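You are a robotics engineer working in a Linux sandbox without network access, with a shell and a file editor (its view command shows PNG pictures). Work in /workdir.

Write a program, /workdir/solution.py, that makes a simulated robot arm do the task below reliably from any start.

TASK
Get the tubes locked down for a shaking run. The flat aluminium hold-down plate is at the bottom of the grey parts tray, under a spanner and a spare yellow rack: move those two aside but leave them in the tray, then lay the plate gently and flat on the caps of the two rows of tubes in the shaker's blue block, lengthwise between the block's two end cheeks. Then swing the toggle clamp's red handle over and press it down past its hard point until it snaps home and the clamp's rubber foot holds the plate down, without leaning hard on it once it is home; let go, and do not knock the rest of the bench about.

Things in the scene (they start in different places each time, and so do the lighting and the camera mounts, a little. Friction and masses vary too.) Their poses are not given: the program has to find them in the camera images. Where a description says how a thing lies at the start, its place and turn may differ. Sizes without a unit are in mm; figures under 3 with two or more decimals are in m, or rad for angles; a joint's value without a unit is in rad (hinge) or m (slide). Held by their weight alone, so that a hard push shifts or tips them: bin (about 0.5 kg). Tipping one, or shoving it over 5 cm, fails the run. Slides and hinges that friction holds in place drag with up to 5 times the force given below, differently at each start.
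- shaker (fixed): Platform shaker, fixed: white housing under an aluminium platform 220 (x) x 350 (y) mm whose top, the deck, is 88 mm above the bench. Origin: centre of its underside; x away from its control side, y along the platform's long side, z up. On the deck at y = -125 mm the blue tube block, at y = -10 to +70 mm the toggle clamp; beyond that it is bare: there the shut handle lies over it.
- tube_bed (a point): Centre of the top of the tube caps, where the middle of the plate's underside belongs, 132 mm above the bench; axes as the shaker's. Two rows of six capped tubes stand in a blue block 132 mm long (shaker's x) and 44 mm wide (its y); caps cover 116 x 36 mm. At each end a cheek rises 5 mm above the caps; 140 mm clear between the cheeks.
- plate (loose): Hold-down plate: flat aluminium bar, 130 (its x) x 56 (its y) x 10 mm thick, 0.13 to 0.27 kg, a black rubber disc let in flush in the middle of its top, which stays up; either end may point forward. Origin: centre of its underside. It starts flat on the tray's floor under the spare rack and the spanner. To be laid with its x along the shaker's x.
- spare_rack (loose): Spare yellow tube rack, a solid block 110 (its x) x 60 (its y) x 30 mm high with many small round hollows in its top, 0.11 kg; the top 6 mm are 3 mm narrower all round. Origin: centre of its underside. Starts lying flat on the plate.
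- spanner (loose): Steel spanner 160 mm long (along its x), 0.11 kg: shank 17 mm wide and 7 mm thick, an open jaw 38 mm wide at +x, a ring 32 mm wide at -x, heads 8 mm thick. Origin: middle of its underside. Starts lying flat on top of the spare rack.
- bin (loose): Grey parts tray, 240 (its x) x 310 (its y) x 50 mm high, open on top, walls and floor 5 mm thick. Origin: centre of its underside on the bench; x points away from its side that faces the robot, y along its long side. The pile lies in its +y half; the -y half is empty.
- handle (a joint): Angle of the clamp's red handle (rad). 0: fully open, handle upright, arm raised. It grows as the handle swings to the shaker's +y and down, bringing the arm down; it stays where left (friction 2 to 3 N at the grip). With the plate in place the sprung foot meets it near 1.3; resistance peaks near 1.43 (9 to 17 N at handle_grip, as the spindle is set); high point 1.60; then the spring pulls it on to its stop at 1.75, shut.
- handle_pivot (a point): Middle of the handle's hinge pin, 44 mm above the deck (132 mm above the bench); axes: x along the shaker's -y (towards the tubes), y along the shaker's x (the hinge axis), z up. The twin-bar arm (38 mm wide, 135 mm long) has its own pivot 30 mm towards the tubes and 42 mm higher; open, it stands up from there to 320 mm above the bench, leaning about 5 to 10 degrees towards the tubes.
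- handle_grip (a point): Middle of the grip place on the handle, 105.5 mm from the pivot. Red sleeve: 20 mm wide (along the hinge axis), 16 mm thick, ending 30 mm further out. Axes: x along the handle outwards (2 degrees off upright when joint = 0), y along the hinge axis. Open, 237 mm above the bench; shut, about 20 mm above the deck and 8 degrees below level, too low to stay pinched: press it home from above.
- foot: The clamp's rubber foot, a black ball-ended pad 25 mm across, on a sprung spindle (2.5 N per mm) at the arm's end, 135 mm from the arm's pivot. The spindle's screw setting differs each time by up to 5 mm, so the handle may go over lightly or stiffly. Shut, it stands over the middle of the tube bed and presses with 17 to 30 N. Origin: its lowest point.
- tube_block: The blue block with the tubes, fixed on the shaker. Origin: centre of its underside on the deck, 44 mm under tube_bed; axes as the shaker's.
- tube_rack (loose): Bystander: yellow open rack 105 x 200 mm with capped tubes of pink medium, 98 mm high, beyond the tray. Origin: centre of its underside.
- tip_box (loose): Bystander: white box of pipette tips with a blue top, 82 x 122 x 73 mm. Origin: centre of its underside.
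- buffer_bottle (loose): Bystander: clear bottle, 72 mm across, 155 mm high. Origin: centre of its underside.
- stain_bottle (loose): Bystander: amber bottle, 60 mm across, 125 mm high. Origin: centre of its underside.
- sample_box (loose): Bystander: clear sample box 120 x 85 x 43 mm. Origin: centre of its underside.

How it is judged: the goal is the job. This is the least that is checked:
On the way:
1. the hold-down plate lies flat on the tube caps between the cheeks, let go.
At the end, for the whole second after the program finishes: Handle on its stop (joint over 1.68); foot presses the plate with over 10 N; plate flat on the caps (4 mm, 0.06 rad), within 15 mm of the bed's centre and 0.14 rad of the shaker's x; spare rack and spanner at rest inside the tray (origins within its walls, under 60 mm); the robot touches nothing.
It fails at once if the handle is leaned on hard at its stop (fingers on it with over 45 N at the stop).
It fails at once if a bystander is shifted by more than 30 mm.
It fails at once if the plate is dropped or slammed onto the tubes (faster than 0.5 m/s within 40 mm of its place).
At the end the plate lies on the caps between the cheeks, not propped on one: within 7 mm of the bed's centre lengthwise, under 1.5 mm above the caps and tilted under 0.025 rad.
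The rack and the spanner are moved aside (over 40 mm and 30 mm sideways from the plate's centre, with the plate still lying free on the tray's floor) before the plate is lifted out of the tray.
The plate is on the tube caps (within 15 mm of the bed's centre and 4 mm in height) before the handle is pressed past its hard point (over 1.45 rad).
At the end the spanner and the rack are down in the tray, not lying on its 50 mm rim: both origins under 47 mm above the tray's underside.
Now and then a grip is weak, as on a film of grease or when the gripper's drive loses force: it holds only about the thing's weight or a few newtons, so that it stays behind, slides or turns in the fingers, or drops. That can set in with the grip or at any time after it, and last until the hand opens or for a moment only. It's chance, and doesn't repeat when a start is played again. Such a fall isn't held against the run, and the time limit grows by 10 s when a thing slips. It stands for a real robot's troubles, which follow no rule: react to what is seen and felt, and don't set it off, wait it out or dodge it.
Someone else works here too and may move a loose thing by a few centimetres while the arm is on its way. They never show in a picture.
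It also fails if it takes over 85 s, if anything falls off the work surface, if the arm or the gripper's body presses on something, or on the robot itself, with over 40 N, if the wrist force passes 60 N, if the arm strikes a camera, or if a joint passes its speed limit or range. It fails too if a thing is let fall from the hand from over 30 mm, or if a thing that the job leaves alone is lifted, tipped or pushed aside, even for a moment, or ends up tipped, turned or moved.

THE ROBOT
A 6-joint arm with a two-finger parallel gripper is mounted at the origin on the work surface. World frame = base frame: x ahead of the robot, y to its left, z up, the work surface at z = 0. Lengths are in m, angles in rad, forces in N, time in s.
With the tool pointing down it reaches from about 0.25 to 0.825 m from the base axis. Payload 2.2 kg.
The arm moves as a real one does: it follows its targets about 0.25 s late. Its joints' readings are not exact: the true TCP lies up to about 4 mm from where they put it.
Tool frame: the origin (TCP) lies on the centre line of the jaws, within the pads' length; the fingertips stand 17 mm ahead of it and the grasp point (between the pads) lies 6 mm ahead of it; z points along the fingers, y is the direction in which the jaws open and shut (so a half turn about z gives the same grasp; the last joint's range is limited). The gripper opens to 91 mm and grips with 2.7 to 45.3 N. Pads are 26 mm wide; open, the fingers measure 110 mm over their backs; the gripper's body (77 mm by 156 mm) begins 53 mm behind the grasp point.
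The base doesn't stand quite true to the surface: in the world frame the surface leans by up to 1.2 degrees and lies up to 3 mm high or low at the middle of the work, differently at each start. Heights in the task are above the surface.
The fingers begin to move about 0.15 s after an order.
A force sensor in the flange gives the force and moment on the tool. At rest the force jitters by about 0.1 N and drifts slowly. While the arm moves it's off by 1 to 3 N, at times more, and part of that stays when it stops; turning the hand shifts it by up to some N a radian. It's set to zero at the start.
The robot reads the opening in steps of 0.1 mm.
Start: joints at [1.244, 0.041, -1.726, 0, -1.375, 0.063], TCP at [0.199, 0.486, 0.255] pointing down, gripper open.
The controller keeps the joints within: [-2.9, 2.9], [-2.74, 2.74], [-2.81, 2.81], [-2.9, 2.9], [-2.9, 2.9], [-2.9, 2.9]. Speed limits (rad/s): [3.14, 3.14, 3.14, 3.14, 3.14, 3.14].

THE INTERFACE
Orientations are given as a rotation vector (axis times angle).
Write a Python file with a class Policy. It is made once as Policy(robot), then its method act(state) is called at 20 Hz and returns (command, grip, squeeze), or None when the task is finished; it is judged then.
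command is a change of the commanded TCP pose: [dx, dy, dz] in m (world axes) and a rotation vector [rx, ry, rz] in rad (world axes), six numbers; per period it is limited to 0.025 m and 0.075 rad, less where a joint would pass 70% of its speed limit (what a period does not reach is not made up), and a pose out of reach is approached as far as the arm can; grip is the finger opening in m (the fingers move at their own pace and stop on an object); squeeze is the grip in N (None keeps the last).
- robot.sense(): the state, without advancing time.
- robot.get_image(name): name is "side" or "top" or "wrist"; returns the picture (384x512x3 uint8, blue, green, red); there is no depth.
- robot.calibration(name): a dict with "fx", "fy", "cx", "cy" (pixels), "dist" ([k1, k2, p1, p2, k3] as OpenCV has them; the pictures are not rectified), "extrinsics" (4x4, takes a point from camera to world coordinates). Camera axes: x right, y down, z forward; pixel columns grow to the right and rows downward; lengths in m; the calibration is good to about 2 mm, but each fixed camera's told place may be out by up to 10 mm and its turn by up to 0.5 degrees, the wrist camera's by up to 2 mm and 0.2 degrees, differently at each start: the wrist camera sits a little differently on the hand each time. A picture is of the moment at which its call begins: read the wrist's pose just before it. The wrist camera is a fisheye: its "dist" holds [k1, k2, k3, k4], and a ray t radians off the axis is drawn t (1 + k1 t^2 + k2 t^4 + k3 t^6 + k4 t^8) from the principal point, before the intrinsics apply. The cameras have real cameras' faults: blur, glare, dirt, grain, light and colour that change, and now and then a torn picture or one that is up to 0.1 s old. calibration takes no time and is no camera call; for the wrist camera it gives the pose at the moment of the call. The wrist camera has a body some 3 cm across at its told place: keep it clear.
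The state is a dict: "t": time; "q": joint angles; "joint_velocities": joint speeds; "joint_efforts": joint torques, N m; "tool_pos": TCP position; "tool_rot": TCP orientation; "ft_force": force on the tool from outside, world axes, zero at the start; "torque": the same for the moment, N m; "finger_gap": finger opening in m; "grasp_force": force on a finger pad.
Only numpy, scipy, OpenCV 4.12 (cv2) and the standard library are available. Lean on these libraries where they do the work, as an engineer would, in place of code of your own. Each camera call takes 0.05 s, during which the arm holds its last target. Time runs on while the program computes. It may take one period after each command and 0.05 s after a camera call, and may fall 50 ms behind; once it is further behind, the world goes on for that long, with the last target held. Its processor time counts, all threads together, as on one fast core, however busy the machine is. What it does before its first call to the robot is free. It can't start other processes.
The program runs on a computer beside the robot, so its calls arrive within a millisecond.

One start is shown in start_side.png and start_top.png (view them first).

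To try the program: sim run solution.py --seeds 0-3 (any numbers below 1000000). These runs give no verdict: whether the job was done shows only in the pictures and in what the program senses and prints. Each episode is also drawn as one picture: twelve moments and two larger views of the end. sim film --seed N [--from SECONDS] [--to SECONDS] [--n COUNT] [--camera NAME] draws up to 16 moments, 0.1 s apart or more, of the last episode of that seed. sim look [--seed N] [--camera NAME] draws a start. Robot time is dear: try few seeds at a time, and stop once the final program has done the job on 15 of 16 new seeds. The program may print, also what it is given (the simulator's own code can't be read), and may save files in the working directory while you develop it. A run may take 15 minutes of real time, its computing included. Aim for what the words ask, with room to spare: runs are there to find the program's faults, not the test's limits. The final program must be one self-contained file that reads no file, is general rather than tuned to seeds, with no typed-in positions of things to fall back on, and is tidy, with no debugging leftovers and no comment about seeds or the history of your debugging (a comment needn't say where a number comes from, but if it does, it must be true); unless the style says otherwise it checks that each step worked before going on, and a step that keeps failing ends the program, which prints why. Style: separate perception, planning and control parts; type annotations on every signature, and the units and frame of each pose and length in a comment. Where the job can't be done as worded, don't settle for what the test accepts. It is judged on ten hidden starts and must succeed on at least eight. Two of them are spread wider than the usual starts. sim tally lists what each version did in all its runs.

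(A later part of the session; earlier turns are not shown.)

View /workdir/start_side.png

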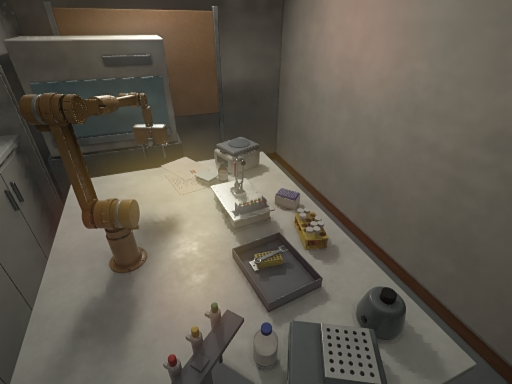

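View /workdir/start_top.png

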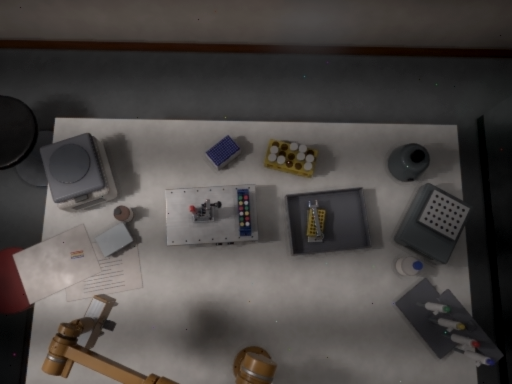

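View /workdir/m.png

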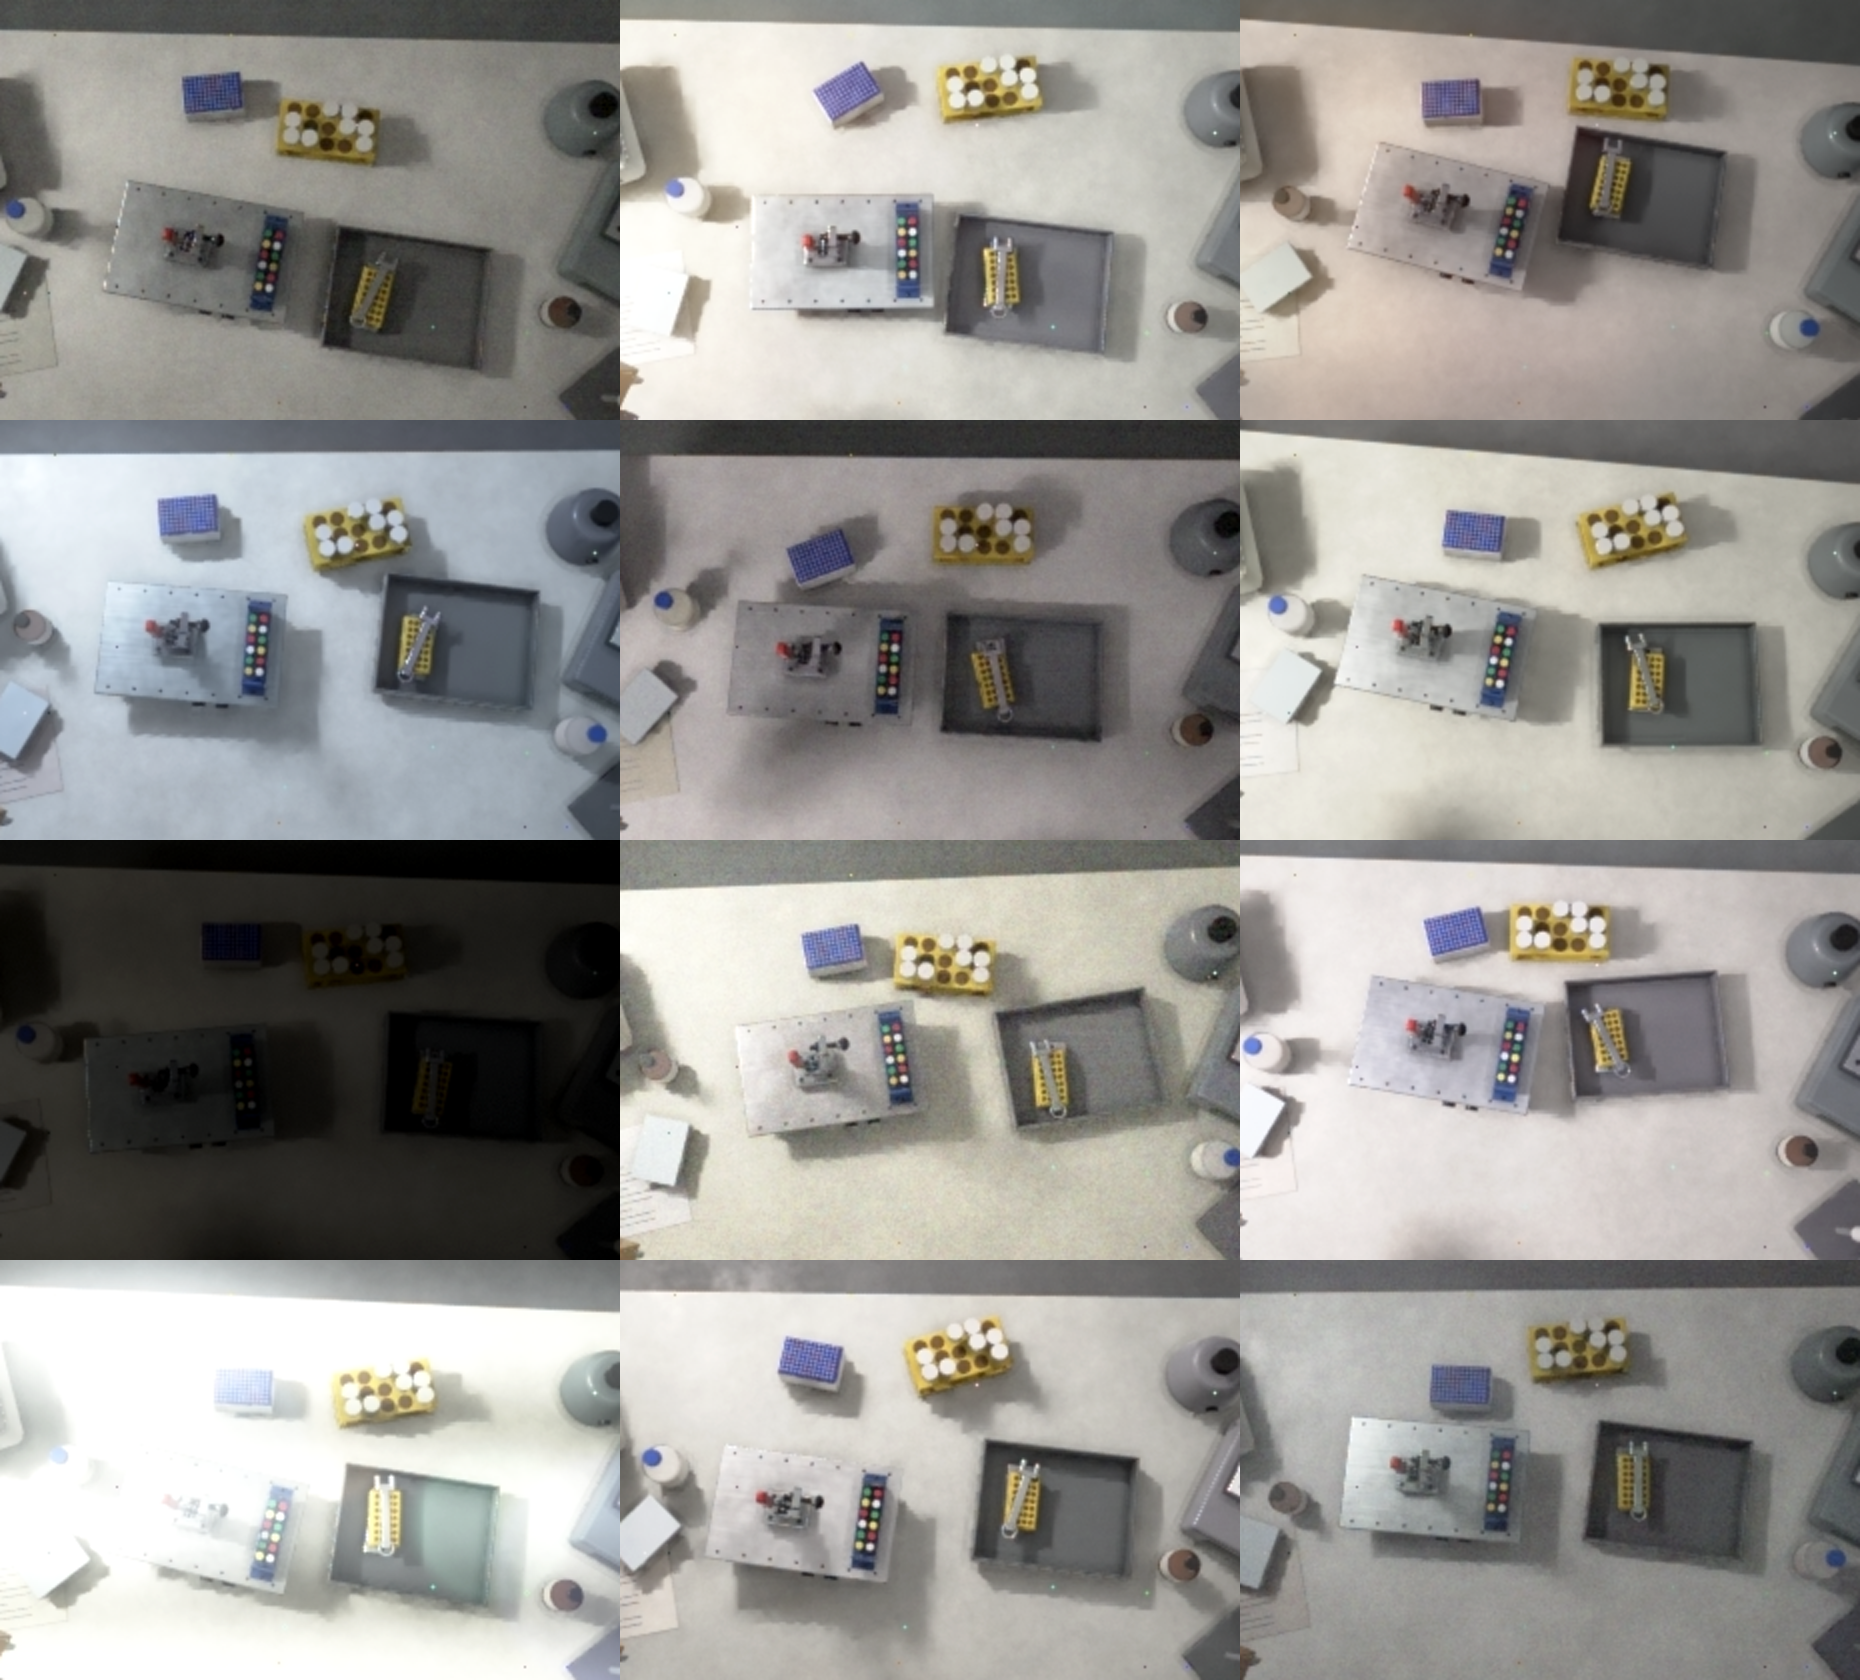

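```bash
cd /workdir; cat > lib0.py <<'E'
import numpy as np, cv2, pickle, glob
from scipy.spatial.transform import Rotation as R
D=pickle.load(open(glob.glob('d/ex0*')[0],'rb'))
np.set_printoptions(precision=4,suppress=True)
c=D['top'][0];E=c['extrinsics']
def bp(u,v,z):
    d=E[:3,:3]@[(u-c['cx'])/c['fx'],(v-c['cy'])/c['fy'],1]; return E[:3,3]+d*(z-E[2,3])/d[2]
print(bp(244,212,.132),bp(316,225,.045),bp(327,221,.05),bp(193,209,.267),bp(219,205,.305))
s=D['s'];T=np.eye(4);T[:3,:3]=R.from_rotvec(s['tool_rot']).as_matrix();T[:3,3]=s['tool_pos']
print(np.linalg.inv(T)@D['wrist'][0]['extrinsics'])
cv2.imwrite('m.png',np.hstack([D['top'][1],D['wrist'][1]]))
E
python3 lib0.py
```

View /workdir/m.png

```text
[0.5605 0.0252 0.132 ] [ 0.5193 -0.2507  0.045 ] [ 0.5338 -0.2931  0.05  ] [0.5526 0.1932 0.267 ] [0.5589 0.1014 0.305 ]
[[-0.0017 -0.967  -0.2546  0.0688]
 [ 1.     -0.0019  0.0007  0.0087]
 [-0.0012 -0.2546  0.967  -0.1353]
 [ 0.      0.      0.      1.    ]]
```

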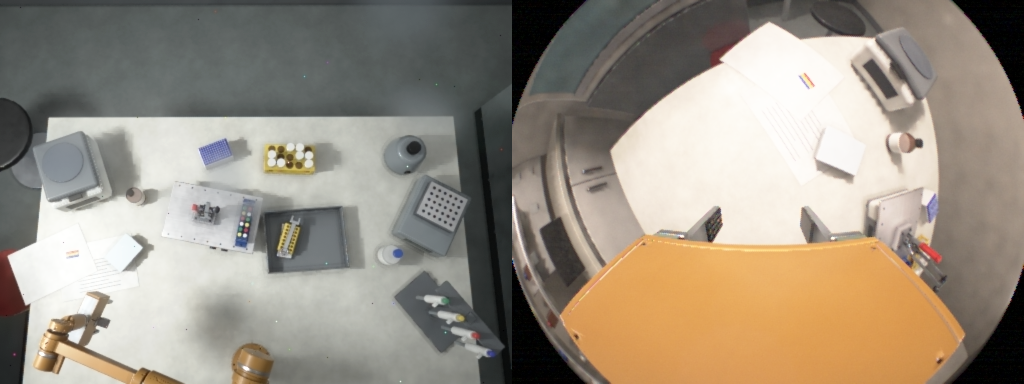

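```bash
cd /workdir; cat >> lib0.py <<'E'
print(bp(245,223,.132),bp(289,238,.04),bp(306,240,.05),bp(194,207,.267),bp(219,214,.305))
E
python3 lib0.py | tail -1
cat > ex1.py <<'E'
import numpy as np, cv2, pickle, time
from scipy.spatial.transform import Rotation as R
def down(yaw,tilt=0): return R.from_euler('z',yaw)*R.from_euler('y',tilt)*R.from_euler('x',np.pi)
class Policy:
    def __init__(s, robot):
        s.r=robot; s.st=robot.sense(); s.p=s.st['tool_pos'].copy(); s.R=R.from_rotvec(s.st['tool_rot']); s.g=s.run(); s.D=[]; s.L=[]; s.grip=.091
    def move(s,p,Rr,v=.3,w=1.):
        p=np.array(p);p0=s.p.copy();R0=s.R;rv=(Rr*R0.inv()).as_rotvec()
        n=int(max(np.linalg.norm(p-p0)/v,np.linalg.norm(rv)/w,.3)*1.5/.05)+1
        for i in range(1,n+1):
            u=i/n;u=u*u*(3-2*u);pn=p0+(p-p0)*u;Rn=R.from_rotvec(rv*u)*R0
            d=np.r_[pn-s.p,(Rn*s.R.inv()).as_rotvec()];s.p=pn;s.R=Rn
            yield d
        for i in range(12): yield np.zeros(6)
    def snap(s,n='wrist'):
        st=s.r.sense();c=s.r.calibration(n);s.D.append((n,c,s.r.get_image(n),st))
    def run(s):
        yield from s.move([.3,.35,.42],down(.6))
        b=np.array([.517,.022]);k=np.array([.47,-.145])
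        yield from s.move([.42,0,.42],down(0)); s.snap(); s.snap('side')
        yield from s.move([b[0]-.04,b[1]-.03,.25],down(-.17)); s.snap(); s.snap('side')
        yield from s.move([b[0]-.04,b[1]-.03,.18],down(-.17)); s.snap(); s.snap('side');s.snap('top')
        yield from s.move([b[0]-.04,b[1]-.03,.22],down(-.17))
        yield from s.move([k[0]-.04,k[1]-.03,.22],down(0)); s.snap()
        yield from s.move([k[0]-.04,k[1]-.01,.10],down(0)); s.snap(); s.snap('side')
        s.grip=0
        for i in range(25): yield np.zeros(6)
        s.snap()
        pickle.dump((s.D,s.L),open('d/ex1.pkl','wb'))
    def act(s,st):
        s.st=st; s.L.append((st,s.p.copy()))
        d=next(s.g,None)
        return None if d is None else (d,s.grip,20)
E
sim run ex1.py --seeds 0
python3 -c "
import pickle,cv2,numpy as np
D,L=pickle.load(open('d/ex1.pkl','rb'))
w=[cv2.resize(d[2][20:290,76:436],None,fx=2,fy=2,interpolation=cv2.INTER_CUBIC) for d in D if d[0]=='wrist']
cv2.imwrite('m.png',np.vstack([np.hstack(w[i:i+2]) for i in (0,2,4)]))
w=[cv2.resize(d[2][60:300,100:380],None,fx=3,fy=3,interpolation=cv2.INTER_CUBIC) for d in D if d[0]=='side']
cv2.imwrite('m2.png',np.vstack([np.hstack(w[i:i+2]) for i in (0,2)]))
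np.set_printoptions(precision=4,suppress=True,linewidth=200)
for st,p in L[::3]: print(round(st['t'],2),p,(st['tool_pos']-p)*1000,st['ft_force'].round(1),st['finger_gap'])
"
```

View /workdir/m.png

View /workdir/m2.png

```text
[0.5195 0.0217 0.132 ] [ 0.4706 -0.1451  0.04  ] [ 0.4613 -0.2095  0.05  ] [0.5594 0.1899 0.267 ] [0.5289 0.1012 0.305 ]
seed 0: ran (13.75 s)
  peaks (forces smoothed over 0.04 s; joint_speed as a share of its limit): {'wrist_N': 1.0, 'joint_speed': 0.26}
seed 0 drawn, picture: /workdir/pics/film_2_0.png
1 run
0.0 [0.1993 0.4853 0.2547] [0. 0. 0.] [0. 0. 0.] 0.091273
0.15 [0.2037 0.4795 0.2618] [-4.3304  5.811  -7.1232] [ 0.   0.1 -0.1] 0.091273
0.3 [0.2151 0.4641 0.2805] [-13.9914  18.3808 -23.2892] [-1.3 -0.1 -0. ] 0.091035
0.45 [0.2312 0.4425 0.307 ] [-22.2324  28.0894 -37.3045] [ 0.1  0.3 -0.1] 0.091035
0.6 [0.2497 0.4176 0.3373] [-26.69    35.6407 -44.6842] [-0.6 -0.3 -0.5] 0.091035
0.75 [0.2682 0.3928 0.3677] [-28.0497  38.7431 -47.1829] [-1.2 -1.3  0.6] 0.091035
0.9 [0.2843 0.3711 0.3942] [-26.0926  36.6245 -44.209 ] [ 1.1 -1.3 -0.9] 0.091035
1.05 [0.2957 0.3558 0.4129] [-20.5982  29.2617 -35.0347] [ 2.5 -0.7 -0.1] 0.091035
1.2 [0.3  0.35 0.42] [-11.5476  16.697  -19.5932] [ 4.3 -0.1 -0.8] 0.091035
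1.35 [0.3  0.35 0.42] [-3.6994  6.0564 -6.1026] [ 2.8 -1.4 -1. ] 0.091035
1.5 [0.3  0.35 0.42] [-1.1379  2.1395 -1.5868] [ 3.4 -0.8 -0.5] 0.091035
1.65 [0.3  0.35 0.42] [-0.5212  1.0346 -0.203 ] [ 3.8 -0.8 -0.4] 0.091035
1.8 [0.3  0.35 0.42] [-0.3072  0.7054  0.353 ] [ 3.6 -1.1 -0.9] 0.091035
1.95 [0.3021 0.3438 0.42  ] [-2.2159  6.6222  0.6331] [ 4.2 -0.8 -1. ] 0.091035
2.1 [0.308  0.3266 0.42  ] [-6.1944 20.8691  2.8103] [ 2.6 -1.1 -0.7] 0.091035
2.25 [0.317  0.3004 0.42  ] [-10.4128  35.6546   5.012 ] [ 3.2 -1.2  0.9] 0.091035
2.4 [0.3283 0.2673 0.42  ] [-14.8122  46.945    2.7402] [ 3.3 -1.3 -1.5] 0.091035
2.55 [0.3413 0.2294 0.42  ] [-17.6648  56.1955   2.6726] [ 3.6 -1.8 -0.2] 0.091035
2.7 [0.3553 0.1888 0.42  ] [-19.416   62.3883   2.7797] [ 3.6 -1.1 -1.8] 0.091035
2.85 [0.3694 0.1475 0.42  ] [-20.1402  65.3228   2.8204] [ 4.6 -4.2  0.7] 0.091035
3.0 [0.3831 0.1075 0.42  ] [-19.8977  64.991    2.8166] [ 3.5 -5.5  0.3] 0.091035
3.15 [0.3957 0.071  0.42  ] [-18.6995  61.3472   2.8006] [ 5.1 -3.2 -0.9] 0.091035
3.3 [0.4063 0.04   0.42  ] [-17.9604  53.8508   2.7792] [ 4.8 -4.8 -0.9] 0.091035
3.45 [0.4143 0.0166 0.42  ] [-17.4409  42.6785  -0.0931] [ 4.1 -4.4  1.3] 0.091035
3.6 [0.419  0.0028 0.42  ] [-14.2507  28.9602  -0.4746] [ 4.1 -5.1 -2.1] 0.091035
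3.75 [0.42 0.   0.42] [-9.0047 12.7656 -0.3456] [ 4.8 -4.9 -1.3] 0.091035
3.9 [0.42 0.   0.42] [-3.7413  3.957   0.3309] [ 5.2 -5.6 -0.9] 0.091035
4.05 [0.42 0.   0.42] [-1.3999  1.3738  0.5905] [ 4.7 -4.4 -0.3] 0.091035
4.2 [0.42 0.   0.42] [-0.4991  0.7184  0.6942] [ 5.  -4.4 -0. ] 0.091035
4.45 [ 0.4205 -0.0001  0.4185] [-0.5122  0.4163  2.3113] [ 5.  -4.5 -0.9] 0.091035
4.6 [ 0.4272 -0.001   0.3985] [-6.053   1.2247 21.9552] [ 5.  -4.6 -0.2] 0.091035
4.75 [ 0.4392 -0.0027  0.3629] [-11.9486   2.4638  49.8799] [ 4.5 -6.6  1.4] 0.091035
4.9 [ 0.4532 -0.0047  0.3209] [-17.2905   3.1752  63.5341] [ 5.6 -6.3  0.8] 0.091035
5.05 [ 0.4662 -0.0065  0.2821] [-17.6422   3.3312  65.9665] [ 5.1 -6.3 -0.5] 0.091035
5.2 [ 0.475  -0.0077  0.2558] [-13.5591   2.7477  53.5479] [ 5.5 -7.5 -1.7] 0.091035
5.35 [ 0.477 -0.008  0.25 ] [-5.5508  1.4738 27.5165] [ 5.5 -6.1  0.9] 0.091035
5.5 [ 0.477 -0.008  0.25 ] [-1.029   0.6079 10.1078] [ 4.7 -6.8 -0.8] 0.091035
5.65 [ 0.477 -0.008  0.25 ] [0.1671 0.3593 4.201 ] [ 4.5 -6.1  0.1] 0.091035
5.8 [ 0.477 -0.008  0.25 ] [0.3705 0.3043 2.2813] [ 5.3 -6.2 -0.3] 0.091035
6.05 [ 0.477  -0.008   0.2476] [0.2638 0.2533 3.5879] [ 5.3 -6.2 -0.1] 0.091035
6.2 [ 0.477  -0.008   0.2208] [ 0.6104  0.2552 28.2834] [ 5.7 -6.4  0.8] 0.091035
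6.35 [ 0.477  -0.008   0.1888] [ 1.0006  0.2793 44.3914] [ 5.  -6.6  1.5] 0.091035
6.5 [ 0.477 -0.008  0.18 ] [ 0.3812  0.2562 26.4693] [ 3.5 -6.9 -0.9] 0.091035
6.65 [ 0.477 -0.008  0.18 ] [-0.3964  0.2089  8.5219] [ 5.9 -6.4 -0.7] 0.091035
6.8 [ 0.477 -0.008  0.18 ] [0.1272 0.2421 3.2738] [ 4.4 -6.1 -0.4] 0.091035
6.95 [ 0.477 -0.008  0.18 ] [0.3474 0.261  1.8525] [ 4.6 -5.8  0.3] 0.091035
7.25 [ 0.477  -0.008   0.1814] [ 0.2486  0.2489 -0.3503] [ 4.8 -5.8 -0.4] 0.091035
7.4 [ 0.477  -0.008   0.1967] [  0.2207   0.2436 -15.7071] [ 5.  -5.9 -0.1] 0.091035
7.55 [ 0.477 -0.008  0.215] [ -3.5398   0.049  -31.1417] [ 5.7 -5.4 -1.5] 0.091035
7.7 [ 0.477 -0.008  0.22 ] [ -1.3189   0.1571 -17.8572] [ 5.2 -5.6 -1.3] 0.091035
7.85 [ 0.477 -0.008  0.22 ] [ 0.2161  0.2387 -4.8922] [ 5.9 -6.3  0.3] 0.091035
8.0 [ 0.477 -0.008  0.22 ] [ 0.0548  0.2319 -1.1222] [ 5.  -6.4 -0.3] 0.091035
8.15 [ 0.477 -0.008  0.22 ] [-0.0014  0.2281  0.0051] [ 5.4 -6.  -0.3] 0.091035
8.3 [ 0.4766 -0.0095  0.22  ] [0.4806 1.723  0.459 ] [ 5.5 -6.2 -0.3] 0.091035
8.45 [ 0.4711 -0.0291  0.22  ] [ 5.9381 20.0301  0.9699] [ 4.7 -5.6  0.1] 0.091035
8.6 [ 0.4612 -0.0641  0.22  ] [15.4835 43.4759  4.4027] [ 6.  -6.6 -1.2] 0.091035
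8.75 [ 0.4496 -0.1054  0.22  ] [21.7488 58.3929  6.175 ] [ 7.2 -4.7  0. ] 0.091035
8.9 [ 0.4389 -0.1435  0.22  ] [22.5376 60.2789  6.1288] [ 5.4 -7.1 -0.8] 0.091035
9.05 [ 0.4316 -0.1693  0.22  ] [19.2306 47.8928  6.1644] [ 3.6 -6.7  0.1] 0.091035
9.2 [ 0.43  -0.175  0.22 ] [11.2733 22.6672  6.1604] [ 5.4 -6.9 -0.6] 0.091035
9.35 [ 0.43  -0.175  0.22 ] [5.34   6.4556 6.1576] [ 6.2 -5.3 -0.7] 0.091035
9.5 [ 0.43  -0.175  0.22 ] [3.3678 1.5042 6.1325] [ 5.4 -5.3 -0.5] 0.091035
9.65 [ 0.43  -0.175  0.22 ] [1.5314 0.7547 3.4673] [ 5.3 -6.2  0.2] 0.091035
9.85 [ 0.43   -0.1747  0.218 ] [0.5375 0.2293 3.5444] [ 5.6 -5.6  0.5] 0.091035
10.0 [ 0.43   -0.1705  0.1929] [-0.6644 -3.6509 26.5627] [ 4.9 -5.2  0.1] 0.091035
10.15 [ 0.43   -0.1638  0.1531] [-0.3825 -9.4764 51.3432] [ 5.6 -4.  -0.1] 0.091035
10.3 [ 0.43   -0.1577  0.1162] [ -0.4071 -11.0034  57.5725] [ 5.5 -5.9  1.1] 0.091035
10.45 [ 0.43  -0.155  0.1  ] [-0.8346 -7.8151 38.4377] [ 4.7 -3.6 -1.3] 0.091035
10.6 [ 0.43  -0.155  0.1  ] [-1.92   -3.3452 13.2698] [ 5.7 -5.7 -0.4] 0.091035
10.75 [ 0.43  -0.155  0.1  ] [-0.8754 -1.2581  4.5118] [ 4.5 -5.5  0.4] 0.091035
10.9 [ 0.43  -0.155  0.1  ] [ 0.0377 -0.2661  2.275 ] [ 5.2 -5.   0.4] 0.091035
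11.05 [ 0.43  -0.155  0.1  ] [0.2387 0.2095 1.4413] [ 5.3 -5.  -0.3] 0.091035
11.3 [ 0.43  -0.155  0.1  ] [0.2279 0.4547 0.9394] [ 4.6 -5.3 -0.5] 0.091035
11.45 [ 0.43  -0.155  0.1  ] [0.2076 0.4739 0.8493] [ 4.4 -5.2 -0.7] 0.079016
11.6 [ 0.43  -0.155  0.1  ] [0.1811 0.4877 0.7959] [ 4.4 -5.2 -0.6] 0.062475
11.75 [ 0.43  -0.155  0.1  ] [0.1807 0.4913 0.7853] [ 4.7 -5.4 -0.6] 0.045934
11.9 [ 0.43  -0.155  0.1  ] [0.1839 0.4776 0.7854] [ 4.8 -5.2 -0.7] 0.029274
12.05 [ 0.43  -0.155  0.1  ] [0.1813 0.4775 0.7796] [ 4.5 -5.2 -0.7] 0.012614
12.2 [ 0.43  -0.155  0.1  ] [0.1795 0.487  0.7813] [ 4.8 -5.2 -0.6] 0.000952
12.35 [ 0.43  -0.155  0.1  ] [0.1801 0.4843 0.7885] [ 4.8 -5.2 -0.7] 0.000476
```

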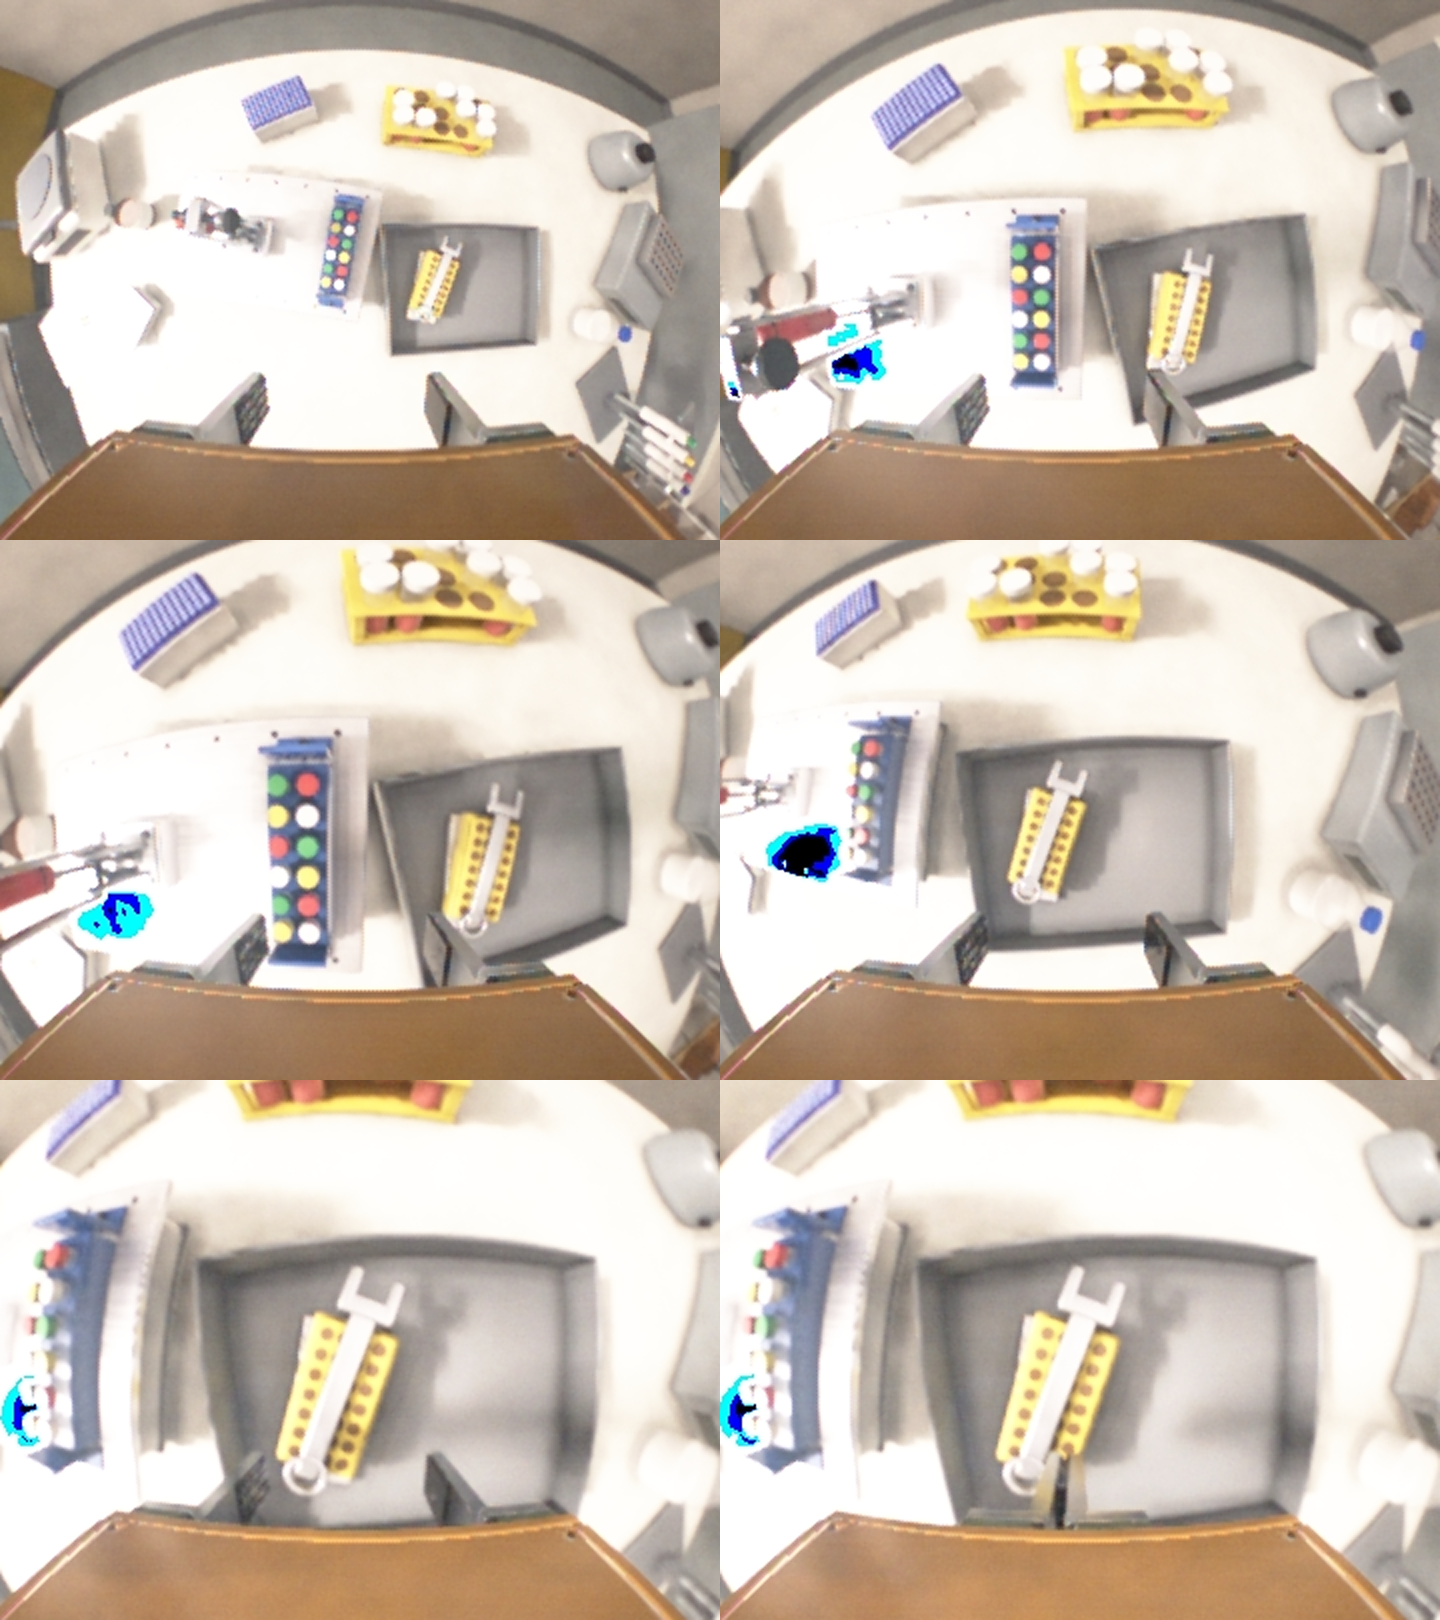

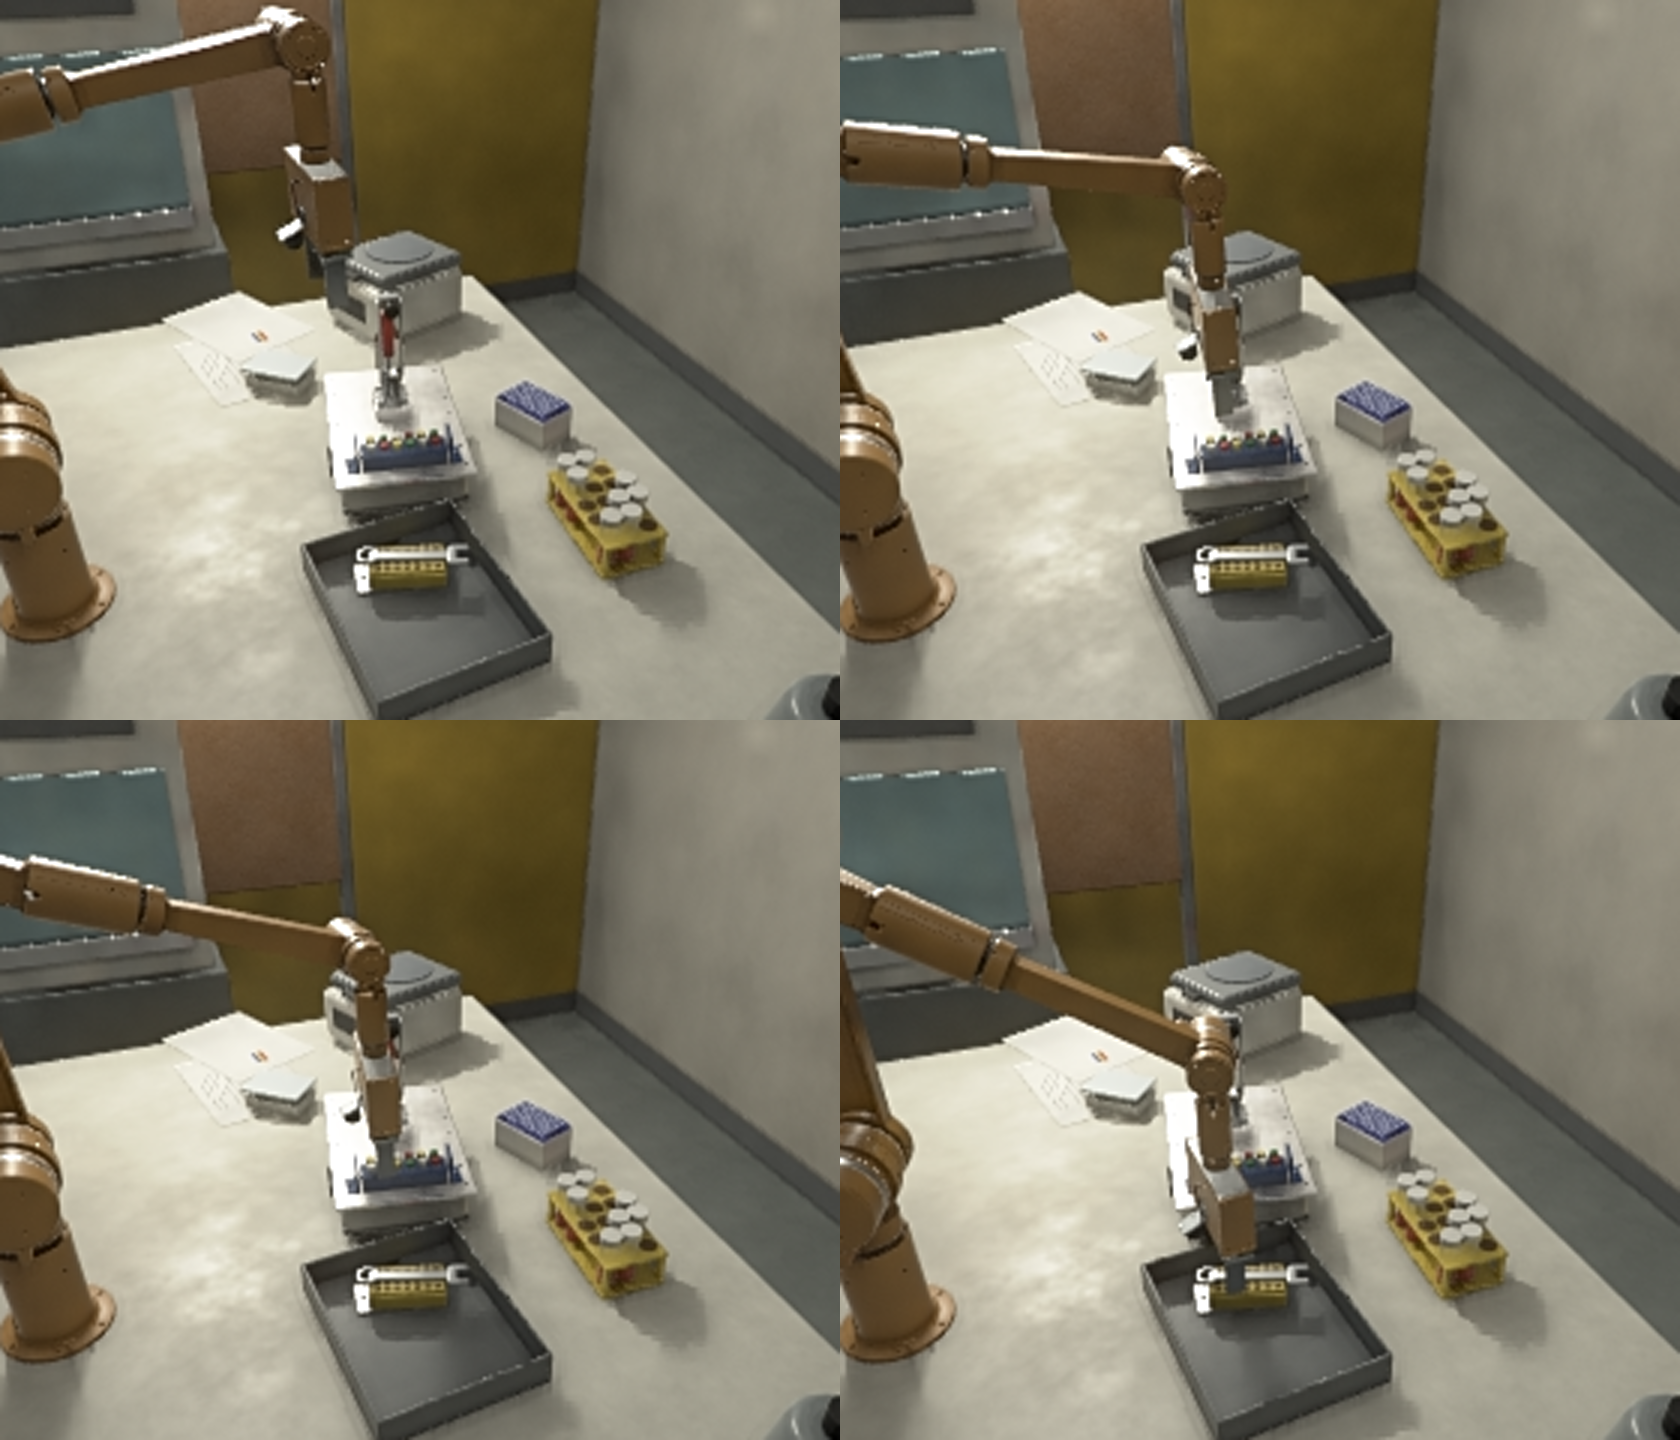

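```bash
cd /workdir; cat > u.py <<'E'
import numpy as np, cv2, pickle
np.set_printoptions(precision=4,suppress=True,linewidth=200)
def proj(c,P):
    E=c['extrinsics'];Q=(P-E[:3,3])@E[:3,:3]
    if len(c['dist'])==4:
        r=np.hypot(Q[...,0],Q[...,1])+1e-12;t=np.arctan2(r,Q[...,2]);k=c['dist']
        s=t*(1+k[0]*t**2+k[1]*t**4+k[2]*t**6+k[3]*t**8)/r
    else: s=1/Q[...,2]
    return np.stack([c['fx']*Q[...,0]*s+c['cx'],c['fy']*Q[...,1]*s+c['cy']],-1)
def ortho(c,im,x,y,z,yaw,hx,hy,res,grid=.01):
    a=np.arange(-hx,hx+1e-9,res);b=np.arange(hy,-hy-1e-9,-res);A,B=np.meshgrid(a,b)
    P=np.stack([x+A*np.cos(yaw)-B*np.sin(yaw),y+A*np.sin(yaw)+B*np.cos(yaw),z+0*A],-1)
    o=cv2.remap(im,proj(c,P).astype('f4'),None,cv2.INTER_CUBIC)
    if grid:
      for i in np.arange(-round(hx/grid),round(hx/grid)+1):
        for j in np.arange(-round(hy/grid),round(hy/grid)+1):
            cv2.circle(o,(int(round((hx+i*grid)/res)),int(round((hy-j*grid)/res))),3 if i==j==0 else 1,(255,0,255),-1)
    return o
E
python3 -c "
from u import *
D,L=pickle.load(open('d/ex1.pkl','rb'))
W=[d for d in D if d[0]=='wrist']
a=[ortho(W[i][1],W[i][2],.5195,.0217,.132,-.17,.1,.05,.00025) for i in (0,1,2)]
b=[ortho(W[i][1],W[i][2],.4706,-.1451,.045,-.28,.1,.05,.00025) for i in (3,4,5)]
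cv2.imwrite('m.png',np.hstack([np.vstack(a),np.vstack(b)]))
"
```

View /workdir/m.png

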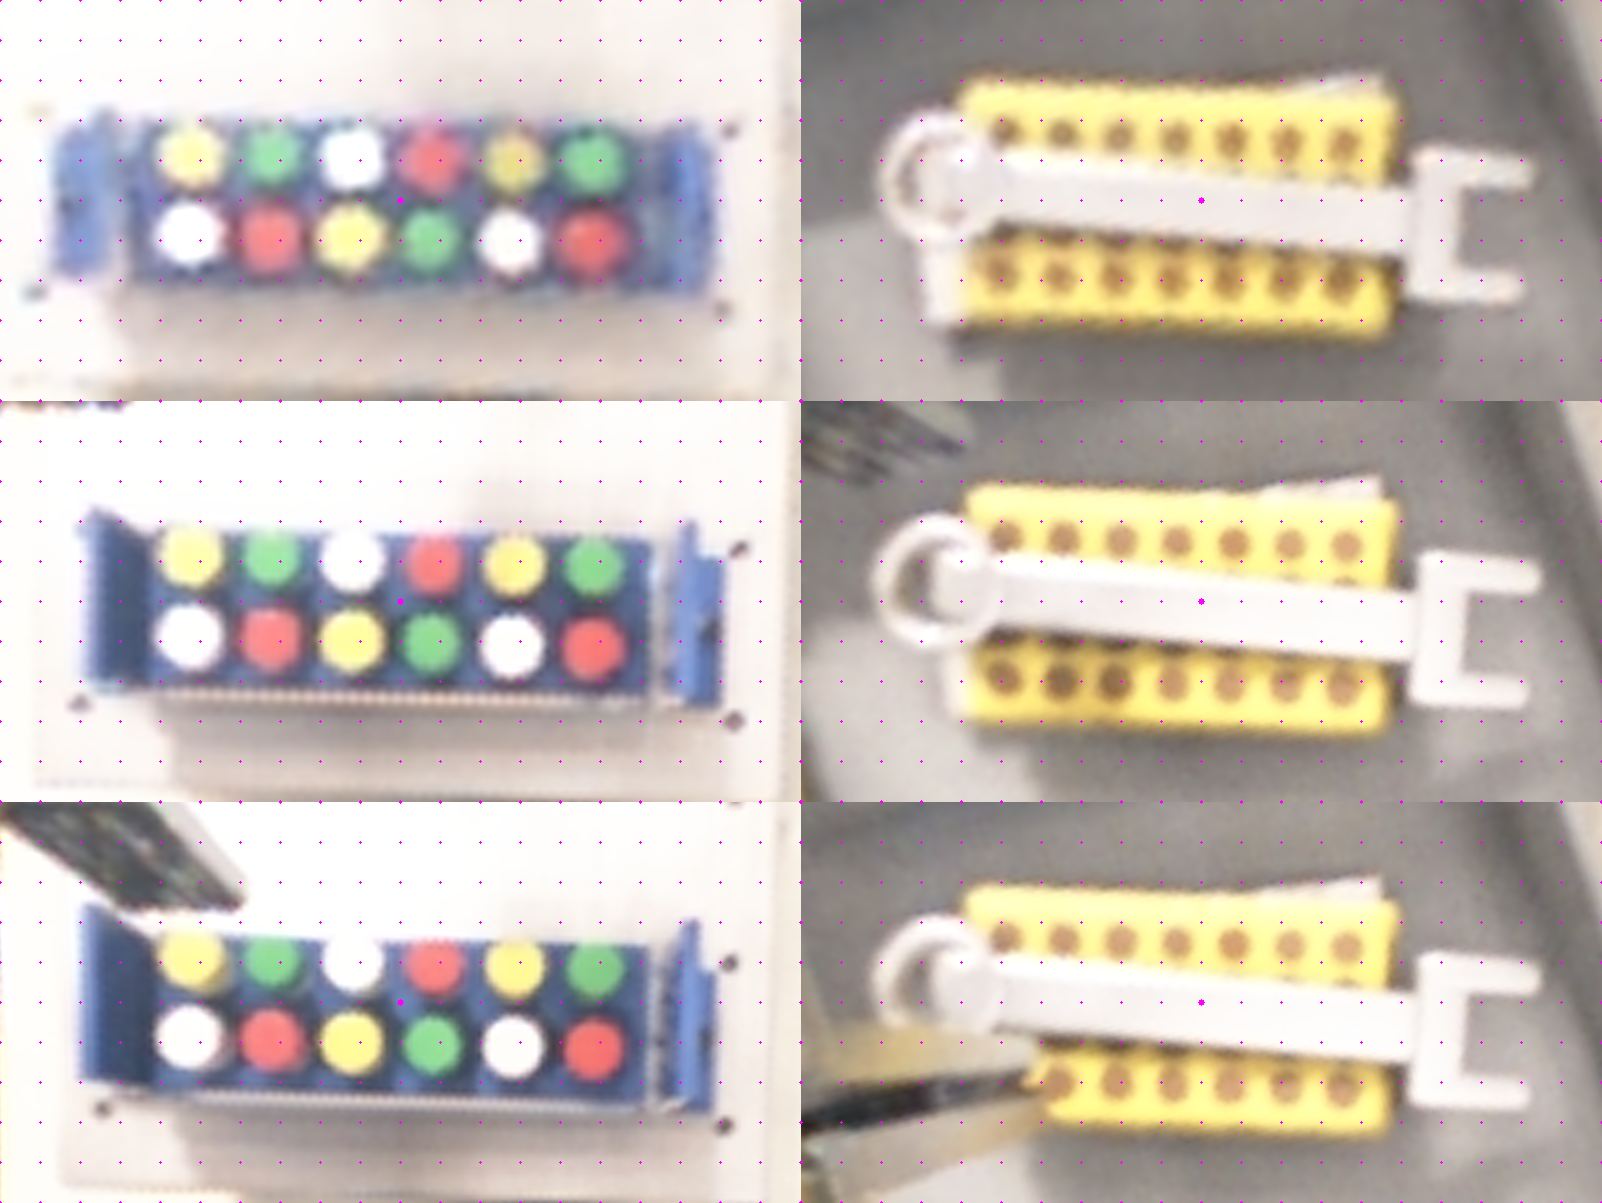

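```bash
cd /workdir; cat > g.py <<'E'
from u import *
import glob
from scipy.spatial.transform import Rotation as R
D,L=pickle.load(open('d/ex1.pkl','rb'))
D0=pickle.load(open(glob.glob('d/ex0*')[0],'rb'))
def plane(c,im,o,ex,ey,a,b,res=.0005):
    A,B=np.meshgrid(np.arange(a[0],a[1],res),np.arange(b[1],b[0],-res))
    P=o+A[...,None]*ex+B[...,None]*ey
    r=cv2.remap(im,proj(c,P).astype('f4'),None,cv2.INTER_CUBIC)
    for i in np.arange(a[0],a[1],.02):
        for j in np.arange(b[0],b[1],.02): cv2.circle(r,(round((i-a[0])/res),round((b[1]-j)/res)),3 if abs(i)<1e-6 or abs(j)<1e-6 else 1,(255,0,255),-1)
    return r
out=[]
s=D0['s'];M=R.from_rotvec(s['tool_rot']).as_matrix()
out.append(plane(*D0['side'],s['tool_pos']-.021*M[:,0],M[:,1],-M[:,2],(-.12,.12),(-.04,.24)))
S=[d for d in D if d[0]=='side']
for i in (0,3):
    s=S[i][3];M=R.from_rotvec(s['tool_rot']).as_matrix()
    out.append(plane(S[i][1],S[i][2],s['tool_pos']+.078*M[:,1],M[:,0],-M[:,2],(-.12,.12),(-.04,.24)))
W=[d for d in D if d[0]=='wrist']
yaw=-.192;ey=np.array([-np.sin(yaw),np.cos(yaw),0]);o=np.array([.5173,.0217,.132])
o2=[plane(W[i][1],W[i][2],o,ey,np.array([0,0,1.]),(0,.24),(-.06,.22)) for i in (0,1,2)]
cv2.imwrite('m.png',np.vstack([np.hstack(out),np.hstack(o2)]))
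cv2.imwrite('m2.png',np.hstack([cv2.resize(W[i][2][80:260,40:240],None,fx=3,fy=3,interpolation=cv2.INTER_CUBIC) for i in (0,1,2)]))
E
python3 g.py
```

View /workdir/m.png

View /workdir/m2.png

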